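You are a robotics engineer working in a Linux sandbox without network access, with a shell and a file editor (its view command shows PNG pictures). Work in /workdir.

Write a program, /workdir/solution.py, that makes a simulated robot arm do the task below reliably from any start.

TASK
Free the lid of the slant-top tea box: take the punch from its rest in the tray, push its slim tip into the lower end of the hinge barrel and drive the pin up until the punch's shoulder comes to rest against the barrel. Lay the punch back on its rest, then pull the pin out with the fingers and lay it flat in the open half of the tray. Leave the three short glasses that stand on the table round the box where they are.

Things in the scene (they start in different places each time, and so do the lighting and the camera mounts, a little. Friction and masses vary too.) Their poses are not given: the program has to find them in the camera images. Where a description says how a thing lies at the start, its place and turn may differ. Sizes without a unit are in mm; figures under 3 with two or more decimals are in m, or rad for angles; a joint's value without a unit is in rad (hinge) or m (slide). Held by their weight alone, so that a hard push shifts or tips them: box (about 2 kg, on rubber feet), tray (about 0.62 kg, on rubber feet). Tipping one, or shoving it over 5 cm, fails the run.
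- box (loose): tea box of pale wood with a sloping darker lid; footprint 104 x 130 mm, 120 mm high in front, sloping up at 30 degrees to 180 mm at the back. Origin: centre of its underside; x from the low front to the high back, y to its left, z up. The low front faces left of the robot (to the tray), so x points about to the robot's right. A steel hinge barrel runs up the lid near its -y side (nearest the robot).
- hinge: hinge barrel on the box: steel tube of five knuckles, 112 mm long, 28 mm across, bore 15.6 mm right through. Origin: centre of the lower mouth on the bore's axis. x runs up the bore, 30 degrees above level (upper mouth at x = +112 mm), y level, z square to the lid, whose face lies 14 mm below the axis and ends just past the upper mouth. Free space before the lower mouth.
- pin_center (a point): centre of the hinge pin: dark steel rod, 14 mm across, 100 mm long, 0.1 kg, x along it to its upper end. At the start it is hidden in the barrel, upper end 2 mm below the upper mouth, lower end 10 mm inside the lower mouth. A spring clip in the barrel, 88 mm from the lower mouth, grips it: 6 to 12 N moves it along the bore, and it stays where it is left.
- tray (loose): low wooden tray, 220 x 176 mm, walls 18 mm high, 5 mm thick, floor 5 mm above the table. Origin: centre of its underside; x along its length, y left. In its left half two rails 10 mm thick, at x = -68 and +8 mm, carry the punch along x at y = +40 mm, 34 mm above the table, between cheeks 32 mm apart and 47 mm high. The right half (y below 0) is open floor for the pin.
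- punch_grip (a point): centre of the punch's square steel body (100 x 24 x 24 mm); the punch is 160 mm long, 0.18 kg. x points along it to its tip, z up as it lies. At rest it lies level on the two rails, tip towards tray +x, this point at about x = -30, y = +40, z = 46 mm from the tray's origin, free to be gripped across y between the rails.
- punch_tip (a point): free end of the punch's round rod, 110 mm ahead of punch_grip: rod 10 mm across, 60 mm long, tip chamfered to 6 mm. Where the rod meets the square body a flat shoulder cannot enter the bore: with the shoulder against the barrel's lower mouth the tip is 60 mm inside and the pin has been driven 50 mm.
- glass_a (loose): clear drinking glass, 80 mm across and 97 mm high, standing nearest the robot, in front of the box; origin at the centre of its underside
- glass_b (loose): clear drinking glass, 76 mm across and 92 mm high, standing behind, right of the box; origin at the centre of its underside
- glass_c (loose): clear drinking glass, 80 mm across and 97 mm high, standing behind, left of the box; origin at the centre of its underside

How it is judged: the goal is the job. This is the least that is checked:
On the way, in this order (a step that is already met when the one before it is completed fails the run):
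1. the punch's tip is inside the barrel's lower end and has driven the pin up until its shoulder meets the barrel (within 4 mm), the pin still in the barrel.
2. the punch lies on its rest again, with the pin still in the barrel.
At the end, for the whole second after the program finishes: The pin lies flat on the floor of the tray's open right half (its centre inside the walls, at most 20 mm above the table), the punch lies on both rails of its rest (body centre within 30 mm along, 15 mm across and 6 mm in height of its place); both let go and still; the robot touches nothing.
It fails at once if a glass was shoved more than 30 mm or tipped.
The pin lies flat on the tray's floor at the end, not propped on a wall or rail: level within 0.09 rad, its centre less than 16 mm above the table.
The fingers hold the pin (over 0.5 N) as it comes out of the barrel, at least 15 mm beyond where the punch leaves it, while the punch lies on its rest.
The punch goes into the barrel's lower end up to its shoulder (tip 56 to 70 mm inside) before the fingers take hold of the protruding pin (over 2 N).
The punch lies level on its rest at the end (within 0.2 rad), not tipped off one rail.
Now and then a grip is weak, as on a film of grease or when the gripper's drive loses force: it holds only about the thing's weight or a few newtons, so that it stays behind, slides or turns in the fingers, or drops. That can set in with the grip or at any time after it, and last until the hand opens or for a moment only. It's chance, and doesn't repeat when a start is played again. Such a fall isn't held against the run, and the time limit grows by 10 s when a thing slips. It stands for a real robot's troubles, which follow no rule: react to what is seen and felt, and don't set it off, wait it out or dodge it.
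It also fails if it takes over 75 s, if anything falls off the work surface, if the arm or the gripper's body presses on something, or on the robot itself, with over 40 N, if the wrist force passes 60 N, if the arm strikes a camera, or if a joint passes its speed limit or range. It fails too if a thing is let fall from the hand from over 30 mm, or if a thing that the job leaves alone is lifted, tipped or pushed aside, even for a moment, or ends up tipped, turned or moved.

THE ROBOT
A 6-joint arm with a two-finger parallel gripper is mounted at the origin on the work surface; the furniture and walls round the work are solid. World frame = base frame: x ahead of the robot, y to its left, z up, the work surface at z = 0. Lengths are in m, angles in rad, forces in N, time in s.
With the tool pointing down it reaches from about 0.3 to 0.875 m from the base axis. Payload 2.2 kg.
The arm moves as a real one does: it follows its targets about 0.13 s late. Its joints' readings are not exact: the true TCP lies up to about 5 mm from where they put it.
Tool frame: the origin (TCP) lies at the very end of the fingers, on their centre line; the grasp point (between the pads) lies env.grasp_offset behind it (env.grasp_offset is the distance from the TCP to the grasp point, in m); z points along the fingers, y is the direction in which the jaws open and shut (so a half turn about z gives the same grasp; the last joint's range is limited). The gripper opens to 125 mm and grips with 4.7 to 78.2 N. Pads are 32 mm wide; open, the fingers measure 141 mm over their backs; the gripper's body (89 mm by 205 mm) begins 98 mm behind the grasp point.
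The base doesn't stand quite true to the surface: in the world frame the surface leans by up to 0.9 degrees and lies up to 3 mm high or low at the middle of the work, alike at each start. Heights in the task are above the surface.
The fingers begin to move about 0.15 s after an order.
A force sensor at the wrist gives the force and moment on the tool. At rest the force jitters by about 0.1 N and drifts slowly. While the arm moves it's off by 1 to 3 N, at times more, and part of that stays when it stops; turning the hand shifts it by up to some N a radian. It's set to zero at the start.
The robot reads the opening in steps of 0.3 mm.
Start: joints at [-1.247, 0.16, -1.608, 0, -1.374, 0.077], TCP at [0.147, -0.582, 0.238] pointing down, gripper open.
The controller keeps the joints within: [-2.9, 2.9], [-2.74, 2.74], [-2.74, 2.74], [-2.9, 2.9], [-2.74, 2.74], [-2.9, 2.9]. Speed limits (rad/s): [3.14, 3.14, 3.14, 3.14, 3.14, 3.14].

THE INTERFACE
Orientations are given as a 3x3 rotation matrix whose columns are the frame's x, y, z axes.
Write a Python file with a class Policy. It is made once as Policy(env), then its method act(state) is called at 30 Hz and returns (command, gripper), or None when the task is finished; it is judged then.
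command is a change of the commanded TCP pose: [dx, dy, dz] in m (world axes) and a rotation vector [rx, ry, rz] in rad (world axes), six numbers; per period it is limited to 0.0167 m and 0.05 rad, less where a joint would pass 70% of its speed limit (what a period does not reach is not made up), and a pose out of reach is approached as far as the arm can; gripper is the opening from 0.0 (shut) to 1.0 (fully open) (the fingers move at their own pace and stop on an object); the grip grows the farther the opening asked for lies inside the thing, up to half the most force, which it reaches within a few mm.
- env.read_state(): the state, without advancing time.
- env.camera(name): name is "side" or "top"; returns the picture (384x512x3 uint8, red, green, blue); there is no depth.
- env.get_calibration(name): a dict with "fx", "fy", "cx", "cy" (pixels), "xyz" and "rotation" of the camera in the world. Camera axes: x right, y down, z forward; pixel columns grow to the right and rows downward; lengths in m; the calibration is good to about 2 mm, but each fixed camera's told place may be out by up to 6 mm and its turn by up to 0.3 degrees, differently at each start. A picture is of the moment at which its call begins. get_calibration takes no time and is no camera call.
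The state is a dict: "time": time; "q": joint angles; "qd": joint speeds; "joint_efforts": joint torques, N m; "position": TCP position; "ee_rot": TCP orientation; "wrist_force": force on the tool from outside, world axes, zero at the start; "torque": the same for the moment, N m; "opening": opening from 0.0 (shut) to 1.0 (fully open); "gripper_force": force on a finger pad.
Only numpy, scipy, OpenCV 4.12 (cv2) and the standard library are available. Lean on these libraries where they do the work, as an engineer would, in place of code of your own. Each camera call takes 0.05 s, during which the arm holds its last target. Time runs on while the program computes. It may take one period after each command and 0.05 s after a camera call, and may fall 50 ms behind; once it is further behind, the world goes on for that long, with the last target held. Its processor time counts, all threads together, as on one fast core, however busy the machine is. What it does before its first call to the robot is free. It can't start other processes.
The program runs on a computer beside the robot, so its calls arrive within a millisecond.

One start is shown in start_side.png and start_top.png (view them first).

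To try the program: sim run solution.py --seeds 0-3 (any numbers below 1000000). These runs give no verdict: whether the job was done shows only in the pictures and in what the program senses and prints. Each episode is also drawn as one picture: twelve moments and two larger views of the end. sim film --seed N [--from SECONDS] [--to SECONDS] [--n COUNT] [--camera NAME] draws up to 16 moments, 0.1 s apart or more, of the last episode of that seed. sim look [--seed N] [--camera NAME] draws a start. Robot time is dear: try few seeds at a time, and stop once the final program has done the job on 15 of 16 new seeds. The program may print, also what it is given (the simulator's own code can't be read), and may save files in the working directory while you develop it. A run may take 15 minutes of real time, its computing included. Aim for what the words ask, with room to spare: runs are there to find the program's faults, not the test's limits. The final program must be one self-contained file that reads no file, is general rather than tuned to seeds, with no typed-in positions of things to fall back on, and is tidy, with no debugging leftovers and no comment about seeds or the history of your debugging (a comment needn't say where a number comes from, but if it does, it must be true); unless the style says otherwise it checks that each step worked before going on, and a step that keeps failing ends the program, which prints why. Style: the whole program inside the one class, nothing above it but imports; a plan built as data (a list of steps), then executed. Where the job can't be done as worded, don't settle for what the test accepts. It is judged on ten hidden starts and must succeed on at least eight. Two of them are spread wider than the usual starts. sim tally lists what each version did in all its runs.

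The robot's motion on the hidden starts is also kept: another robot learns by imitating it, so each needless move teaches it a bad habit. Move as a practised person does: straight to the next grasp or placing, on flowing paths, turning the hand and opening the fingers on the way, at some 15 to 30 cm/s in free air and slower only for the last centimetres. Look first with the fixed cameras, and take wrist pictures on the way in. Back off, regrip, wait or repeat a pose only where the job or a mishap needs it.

View /workdir/start_side.png

View /workdir/start_top.png

```bash
cd /workdir; ls -la; sim --help; sim run --help; sim look --help; sim film --help; nproc; python3 -c "import cv2,scipy,numpy;print(cv2.__version__,scipy.__version__,numpy.__version__)"; python3 -c "import matplotlib"
```

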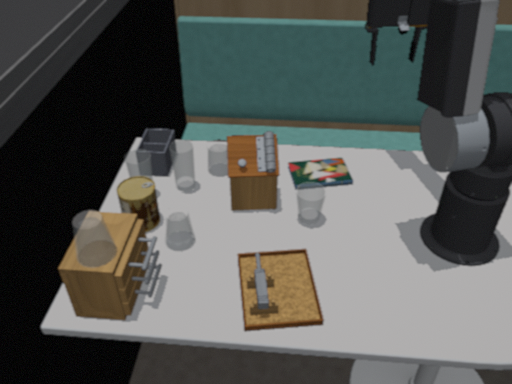

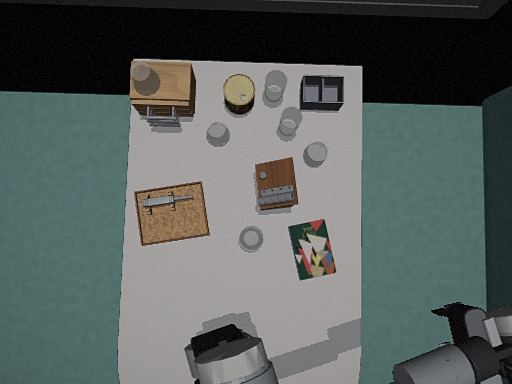

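```text
total 580
drwxr-xr-x  3 agent agent   4096 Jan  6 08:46 .
drwxr-xr-x 23 root  root    4096 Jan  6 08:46 ..
drwxr-xr-x  2 agent agent   4096 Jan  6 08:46 pics
-rw-r--r--  1 agent agent 262708 Jan  1  1970 start_side.png
-rw-r--r--  1 agent agent 312080 Jan  1  1970 start_top.png
usage: sim [-h] {run,look,film,tally} ...

positional arguments:
  {run,look,film,tally}

options:
  -h, --help            show this help message and exit
usage: sim run [-h] [--seeds SEEDS] [--film] program

positional arguments:
  program

options:
  -h, --help     show this help message and exit
  --seeds SEEDS
  --film
usage: sim look [-h] [--seed SEED] [--camera CAMERA]

options:
  -h, --help       show this help message and exit
  --seed SEED
  --camera CAMERA
usage: sim film [-h] [--seed SEED] [--from START] [--to STOP] [--n N]
                [--camera CAMERA]

options:
  -h, --help       show this help message and exit
  --seed SEED
  --from START
  --to STOP
  --n N
  --camera CAMERA
4
4.12.0 1.16.1 2.3.5
Traceback (most recent call last):
  File "<string>", line 1, in <module>
    import matplotlib
ModuleNotFoundError: No module named 'matplotlib'
```

```bash
cd /workdir; mkdir -p dev data; cat > dev/grab.py <<'E'
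import numpy as np, pickle, os, time
class Policy:
    def __init__(s, env):
        s.env=env
        d={}
        for n in ("side","top"):
            d[n]=[env.camera(n) for _ in range(4)]
            d[n+'_cal']=env.get_calibration(n)
        d['state']=env.read_state()
        print(d['side_cal'],d['top_cal'],d['state'],env.grasp_offset, [a for a in dir(env) if not a.startswith('_')])
        pickle.dump(d,open('/workdir/data/g_%d.pkl'%time.time_ns(),'wb'))
    def act(s,st): return None
E
time sim run dev/grab.py --seeds 0-1; ls data pics
python3 -c "
import cv2
a=cv2.imread('start_side.png');b=cv2.imread('start_top.png')
print(a.shape)
cv2.imwrite('pics/z1.png',cv2.resize(a[110:340,160:360],None,fx=5,fy=5,interpolation=cv2.INTER_CUBIC))
cv2.imwrite('pics/z2.png',cv2.resize(b[110:290,120:350],None,fx=5,fy=5,interpolation=cv2.INTER_CUBIC))
"
```

View /workdir/pics/z1.png

View /workdir/pics/z2.png

```text
seed 0: ran (1.7 s)
  peaks (forces smoothed over 0.04 s; joint_speed as a share of its limit): {'wrist_N': 0.16, 'joint_speed': 0.0}
  printed:
    {'fx': 496.42360626957986, 'fy': 496.42360626957986, 'cx': 250.07853599826225, 'cy': 186.4905244767242, 'xyz': array([0.40333894, 1.00966619, 0.92453762]), 'rotation': array([[-0.99429429, -0.04801114,  0.0952565 ],
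           [-0.1049585 ,  0.59973099, -0.79328838],
           [-0.0190416 , -0.79876008, -0.60134828]])} {'fx': 483.07421601735814, 'fy': 483.07421601735814, 'cx': 250.7130618922137, 'cy': 191.38947641452853, 'xyz': array([ 0.3751852 , -0.01118502,  1.55735811]), 'rotation': array([[ 0.00263404, -0.99265983,  0.12091125],
           [-0.99998972, -0.00306079, -0.00334389],
           [ 0.00368943, -0.1209012 , -0.99265769]])} {'time': 0.4, 'q': array([-1.24723575,  0.16010859, -1.60781801,  0.00251214, -1.37404568,
            0.07669012]), 'qd': array([-6.72275797e-05,  4.14565099e-04,  5.09895421e-04,  2.86855435e-04,
            1.06367352e-04,  7.19468711e-04]), 'joint_efforts': array([ -0.16232847, -44.15672651,  33.91148732,  -1.92144325,
            -0.06433865,  -0.06779166]), 'position': array([ 0.14750847, -0.58134282,  0.23832199]), 'ee_rot': array([[ 2.43894448e-01, -9.69799253e-01,  2.21531628e-03],
           [-9.69801617e-01, -2.43892433e-01,  1.14266644e-03],
           [-5.67858184e-04, -2.42710731e-03, -9.99996893e-01]]), 'wrist_force': array([-0.12353785,  0.00460139,  0.08006294]), 'torque': array([-0.01285424,  0.02371829, -0.00400206]), 'gripper_force': 0.0, 'opening': 1.0005758157389635} 0.0115 ['Unreachable', 'camera', 'get_calibration', 'grasp_offset', 'read_state']
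seed 1: ran (1.7 s)
  peaks (forces smoothed over 0.04 s; joint_speed as a share of its limit): {'wrist_N': 0.16, 'joint_speed': 0.0}
  printed:
    {'fx': 496.42360626957986, 'fy': 496.42360626957986, 'cx': 250.07853599826225, 'cy': 186.4905244767242, 'xyz': array([0.42071798, 1.014703  , 0.94788311]), 'rotation': array([[-0.99601618, -0.04230946,  0.07849638],
           [-0.08793951,  0.61193139, -0.78600675],
           [-0.01477888, -0.78977838, -0.61321424]])} {'fx': 483.07421601735814, 'fy': 483.07421601735814, 'cx': 250.7130618922137, 'cy': 191.38947641452853, 'xyz': array([ 0.37500051, -0.02188431,  1.55289335]), 'rotation': array([[-0.01928808, -0.99494252,  0.09857663],
           [-0.99979756,  0.01862891, -0.00760304],
           [ 0.00572822, -0.09870333, -0.99510042]])} {'time': 0.4, 'q': array([-1.24724906,  0.1600962 , -1.60781087,  0.00252844, -1.37404872,
            0.07670576]), 'qd': array([0.00039298, 0.00062517, 0.00057141, 0.00018764, 0.00048287,
           0.00021717]), 'joint_efforts': array([-2.35107544e-01, -4.41291611e+01,  3.39453029e+01, -1.97357572e+00,
            1.09950919e-02, -1.32086878e-02]), 'position': array([ 0.14750779, -0.58134604,  0.23833224]), 'ee_rot': array([[ 2.43863299e-01, -9.69807039e-01,  2.23573656e-03],
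           [-9.69809459e-01, -2.43861298e-01,  1.13208274e-03],
           [-5.52692191e-04, -2.44431190e-03, -9.99996860e-01]]), 'wrist_force': array([ 0.02957535,  0.00626766, -0.06279582]), 'torque': array([0.00040573, 0.01227066, 0.00125937]), 'gripper_force': 0.0, 'opening': 1.0005758157389635} 0.0115 ['Unreachable', 'camera', 'get_calibration', 'grasp_offset', 'read_state']
2 run
data:
g_1799225266808308077.pkl
g_1799225266831049862.pkl

pics:
(384, 512, 3)

real	0m13.072s
user	0m0.043s
sys	0m0.019s
```

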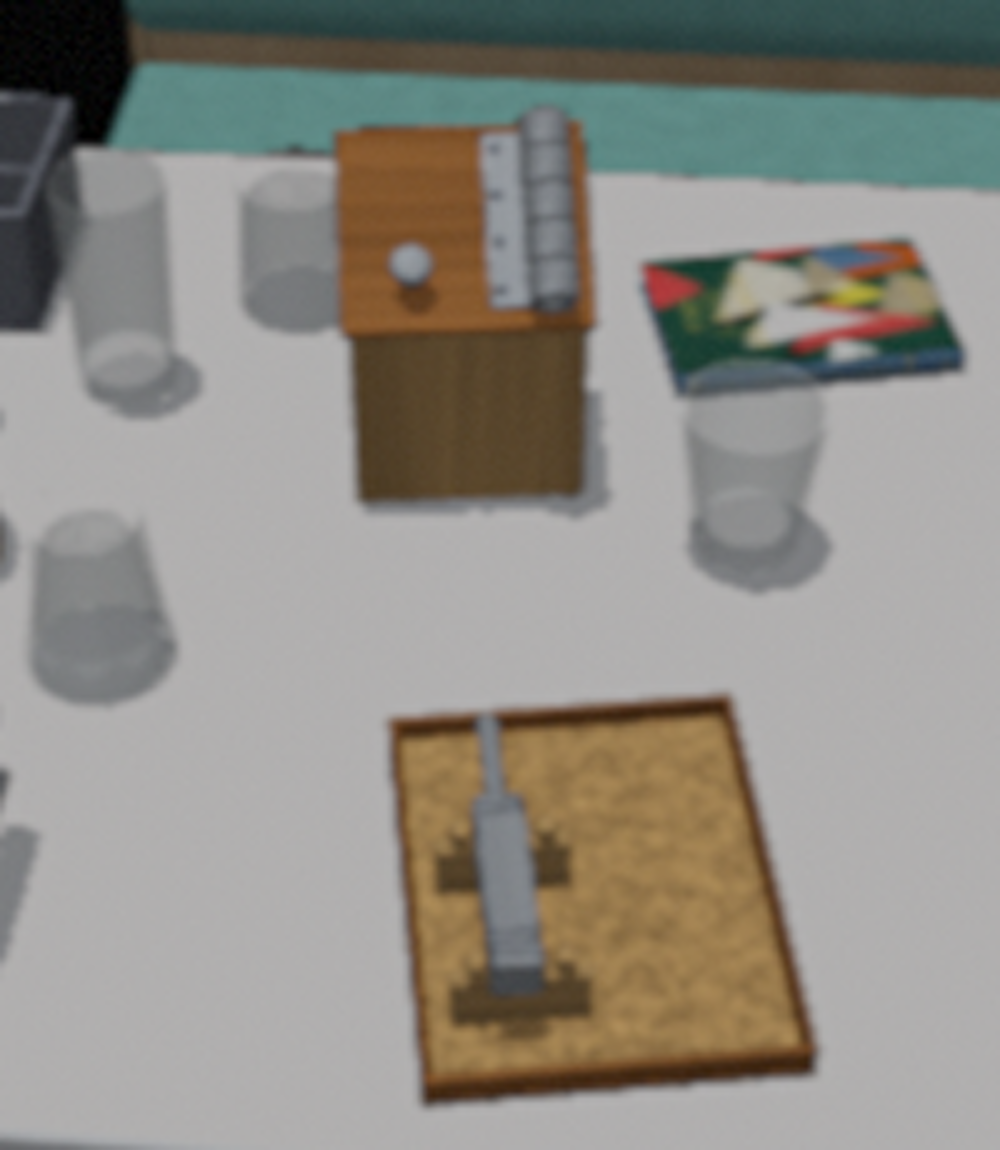

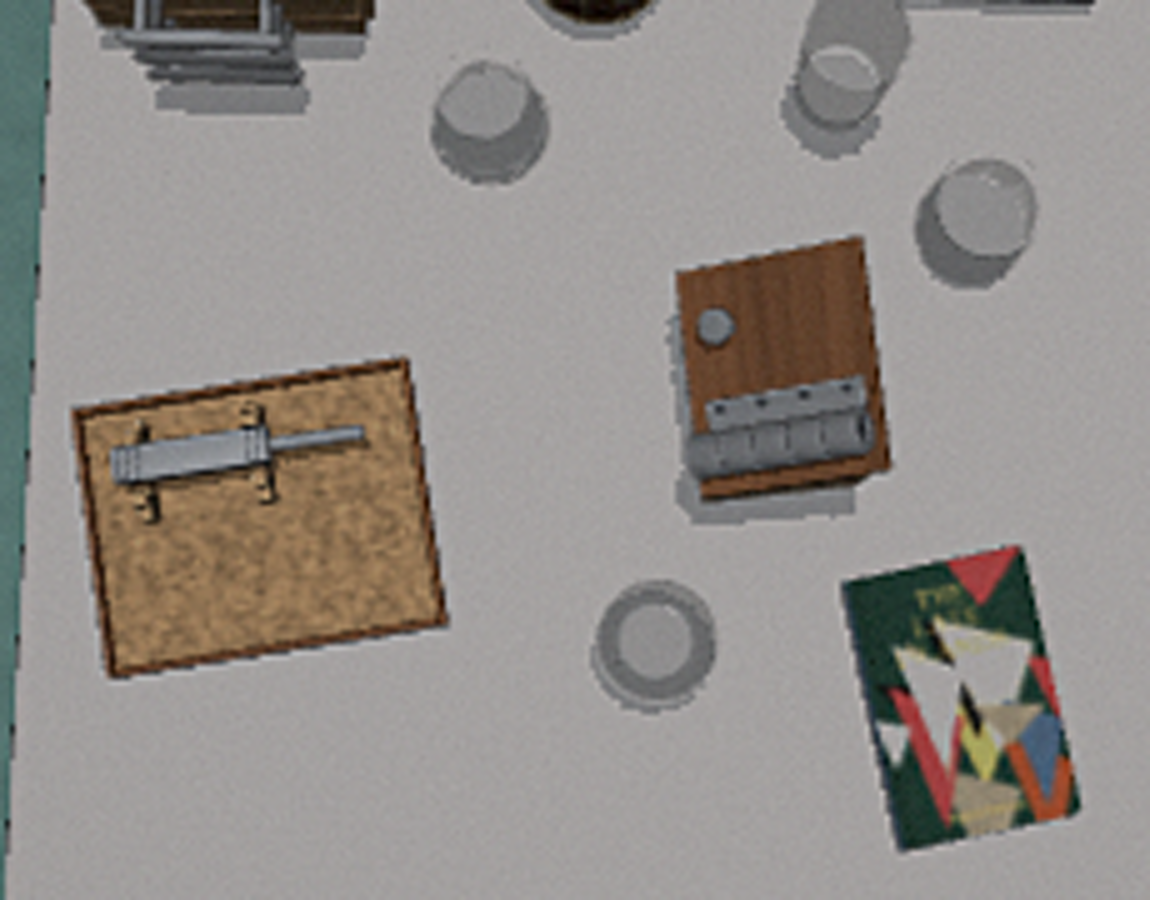

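```bash
cd /workdir; rm data/*; cat > dev/grab.py <<'E'
import numpy as np, pickle, os, time
class Policy:
    def __init__(s, env):
        s.env=env
        d={}
        for n in ("side","top"):
            d[n]=[env.camera(n) for _ in range(3)]
            d[n+'_cal']=env.get_calibration(n)
        d['state']=env.read_state()
        name='/workdir/data/g_%d.pkl'%time.time_ns()
        print(name)
        pickle.dump(d,open(name,'wb'))
    def act(s,st): return None
E
time sim run dev/grab.py --seeds 0-23 > dev/grab.log; python3 - <<'E'
import re,os
t=open('/workdir/dev/grab.log').read()
for s,n in re.findall(r'seed (\d+):.*?(/workdir/data/g_\d+.pkl)',t,re.S):
    os.rename(n,'/workdir/data/s%d.pkl'%int(s))
E
tail -8 dev/grab.log; ls data pics
python3 - <<'E'
import pickle,cv2,numpy as np
for n in ('top','side'):
  for k in range(2):
    ims=[pickle.load(open('/workdir/data/s%d.pkl'%s,'rb'))[n][0][:,:,::-1] for s in range(12*k,12*k+12)]
    cv2.imwrite('/workdir/pics/m_%s%d.png'%(n,k),np.vstack([np.hstack(ims[i*4:i*4+4]) for i in range(3)]))
E
```

View /workdir/pics/m_top0.png

View /workdir/pics/m_side0.png

```text
  peaks (forces smoothed over 0.04 s; joint_speed as a share of its limit): {'wrist_N': 0.16, 'joint_speed': 0.0}
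  printed:
    /workdir/data/g_1799225359068786546.pkl
seed 23: ran (1.6 s)
  peaks (forces smoothed over 0.04 s; joint_speed as a share of its limit): {'wrist_N': 0.16, 'joint_speed': 0.0}
  printed:
    /workdir/data/g_1799225360421477406.pkl
24 run
data:
s0.pkl
s1.pkl
s10.pkl
s11.pkl
s12.pkl
s13.pkl
s14.pkl
s15.pkl
s16.pkl
s17.pkl
s18.pkl
s19.pkl
s2.pkl
s20.pkl
s21.pkl
s22.pkl
s23.pkl
s3.pkl
s4.pkl
s5.pkl
s6.pkl
s7.pkl
s8.pkl
s9.pkl

pics:
z1.png
z2.png

real	1m17.101s
user	0m0.043s
sys	0m0.008s
```

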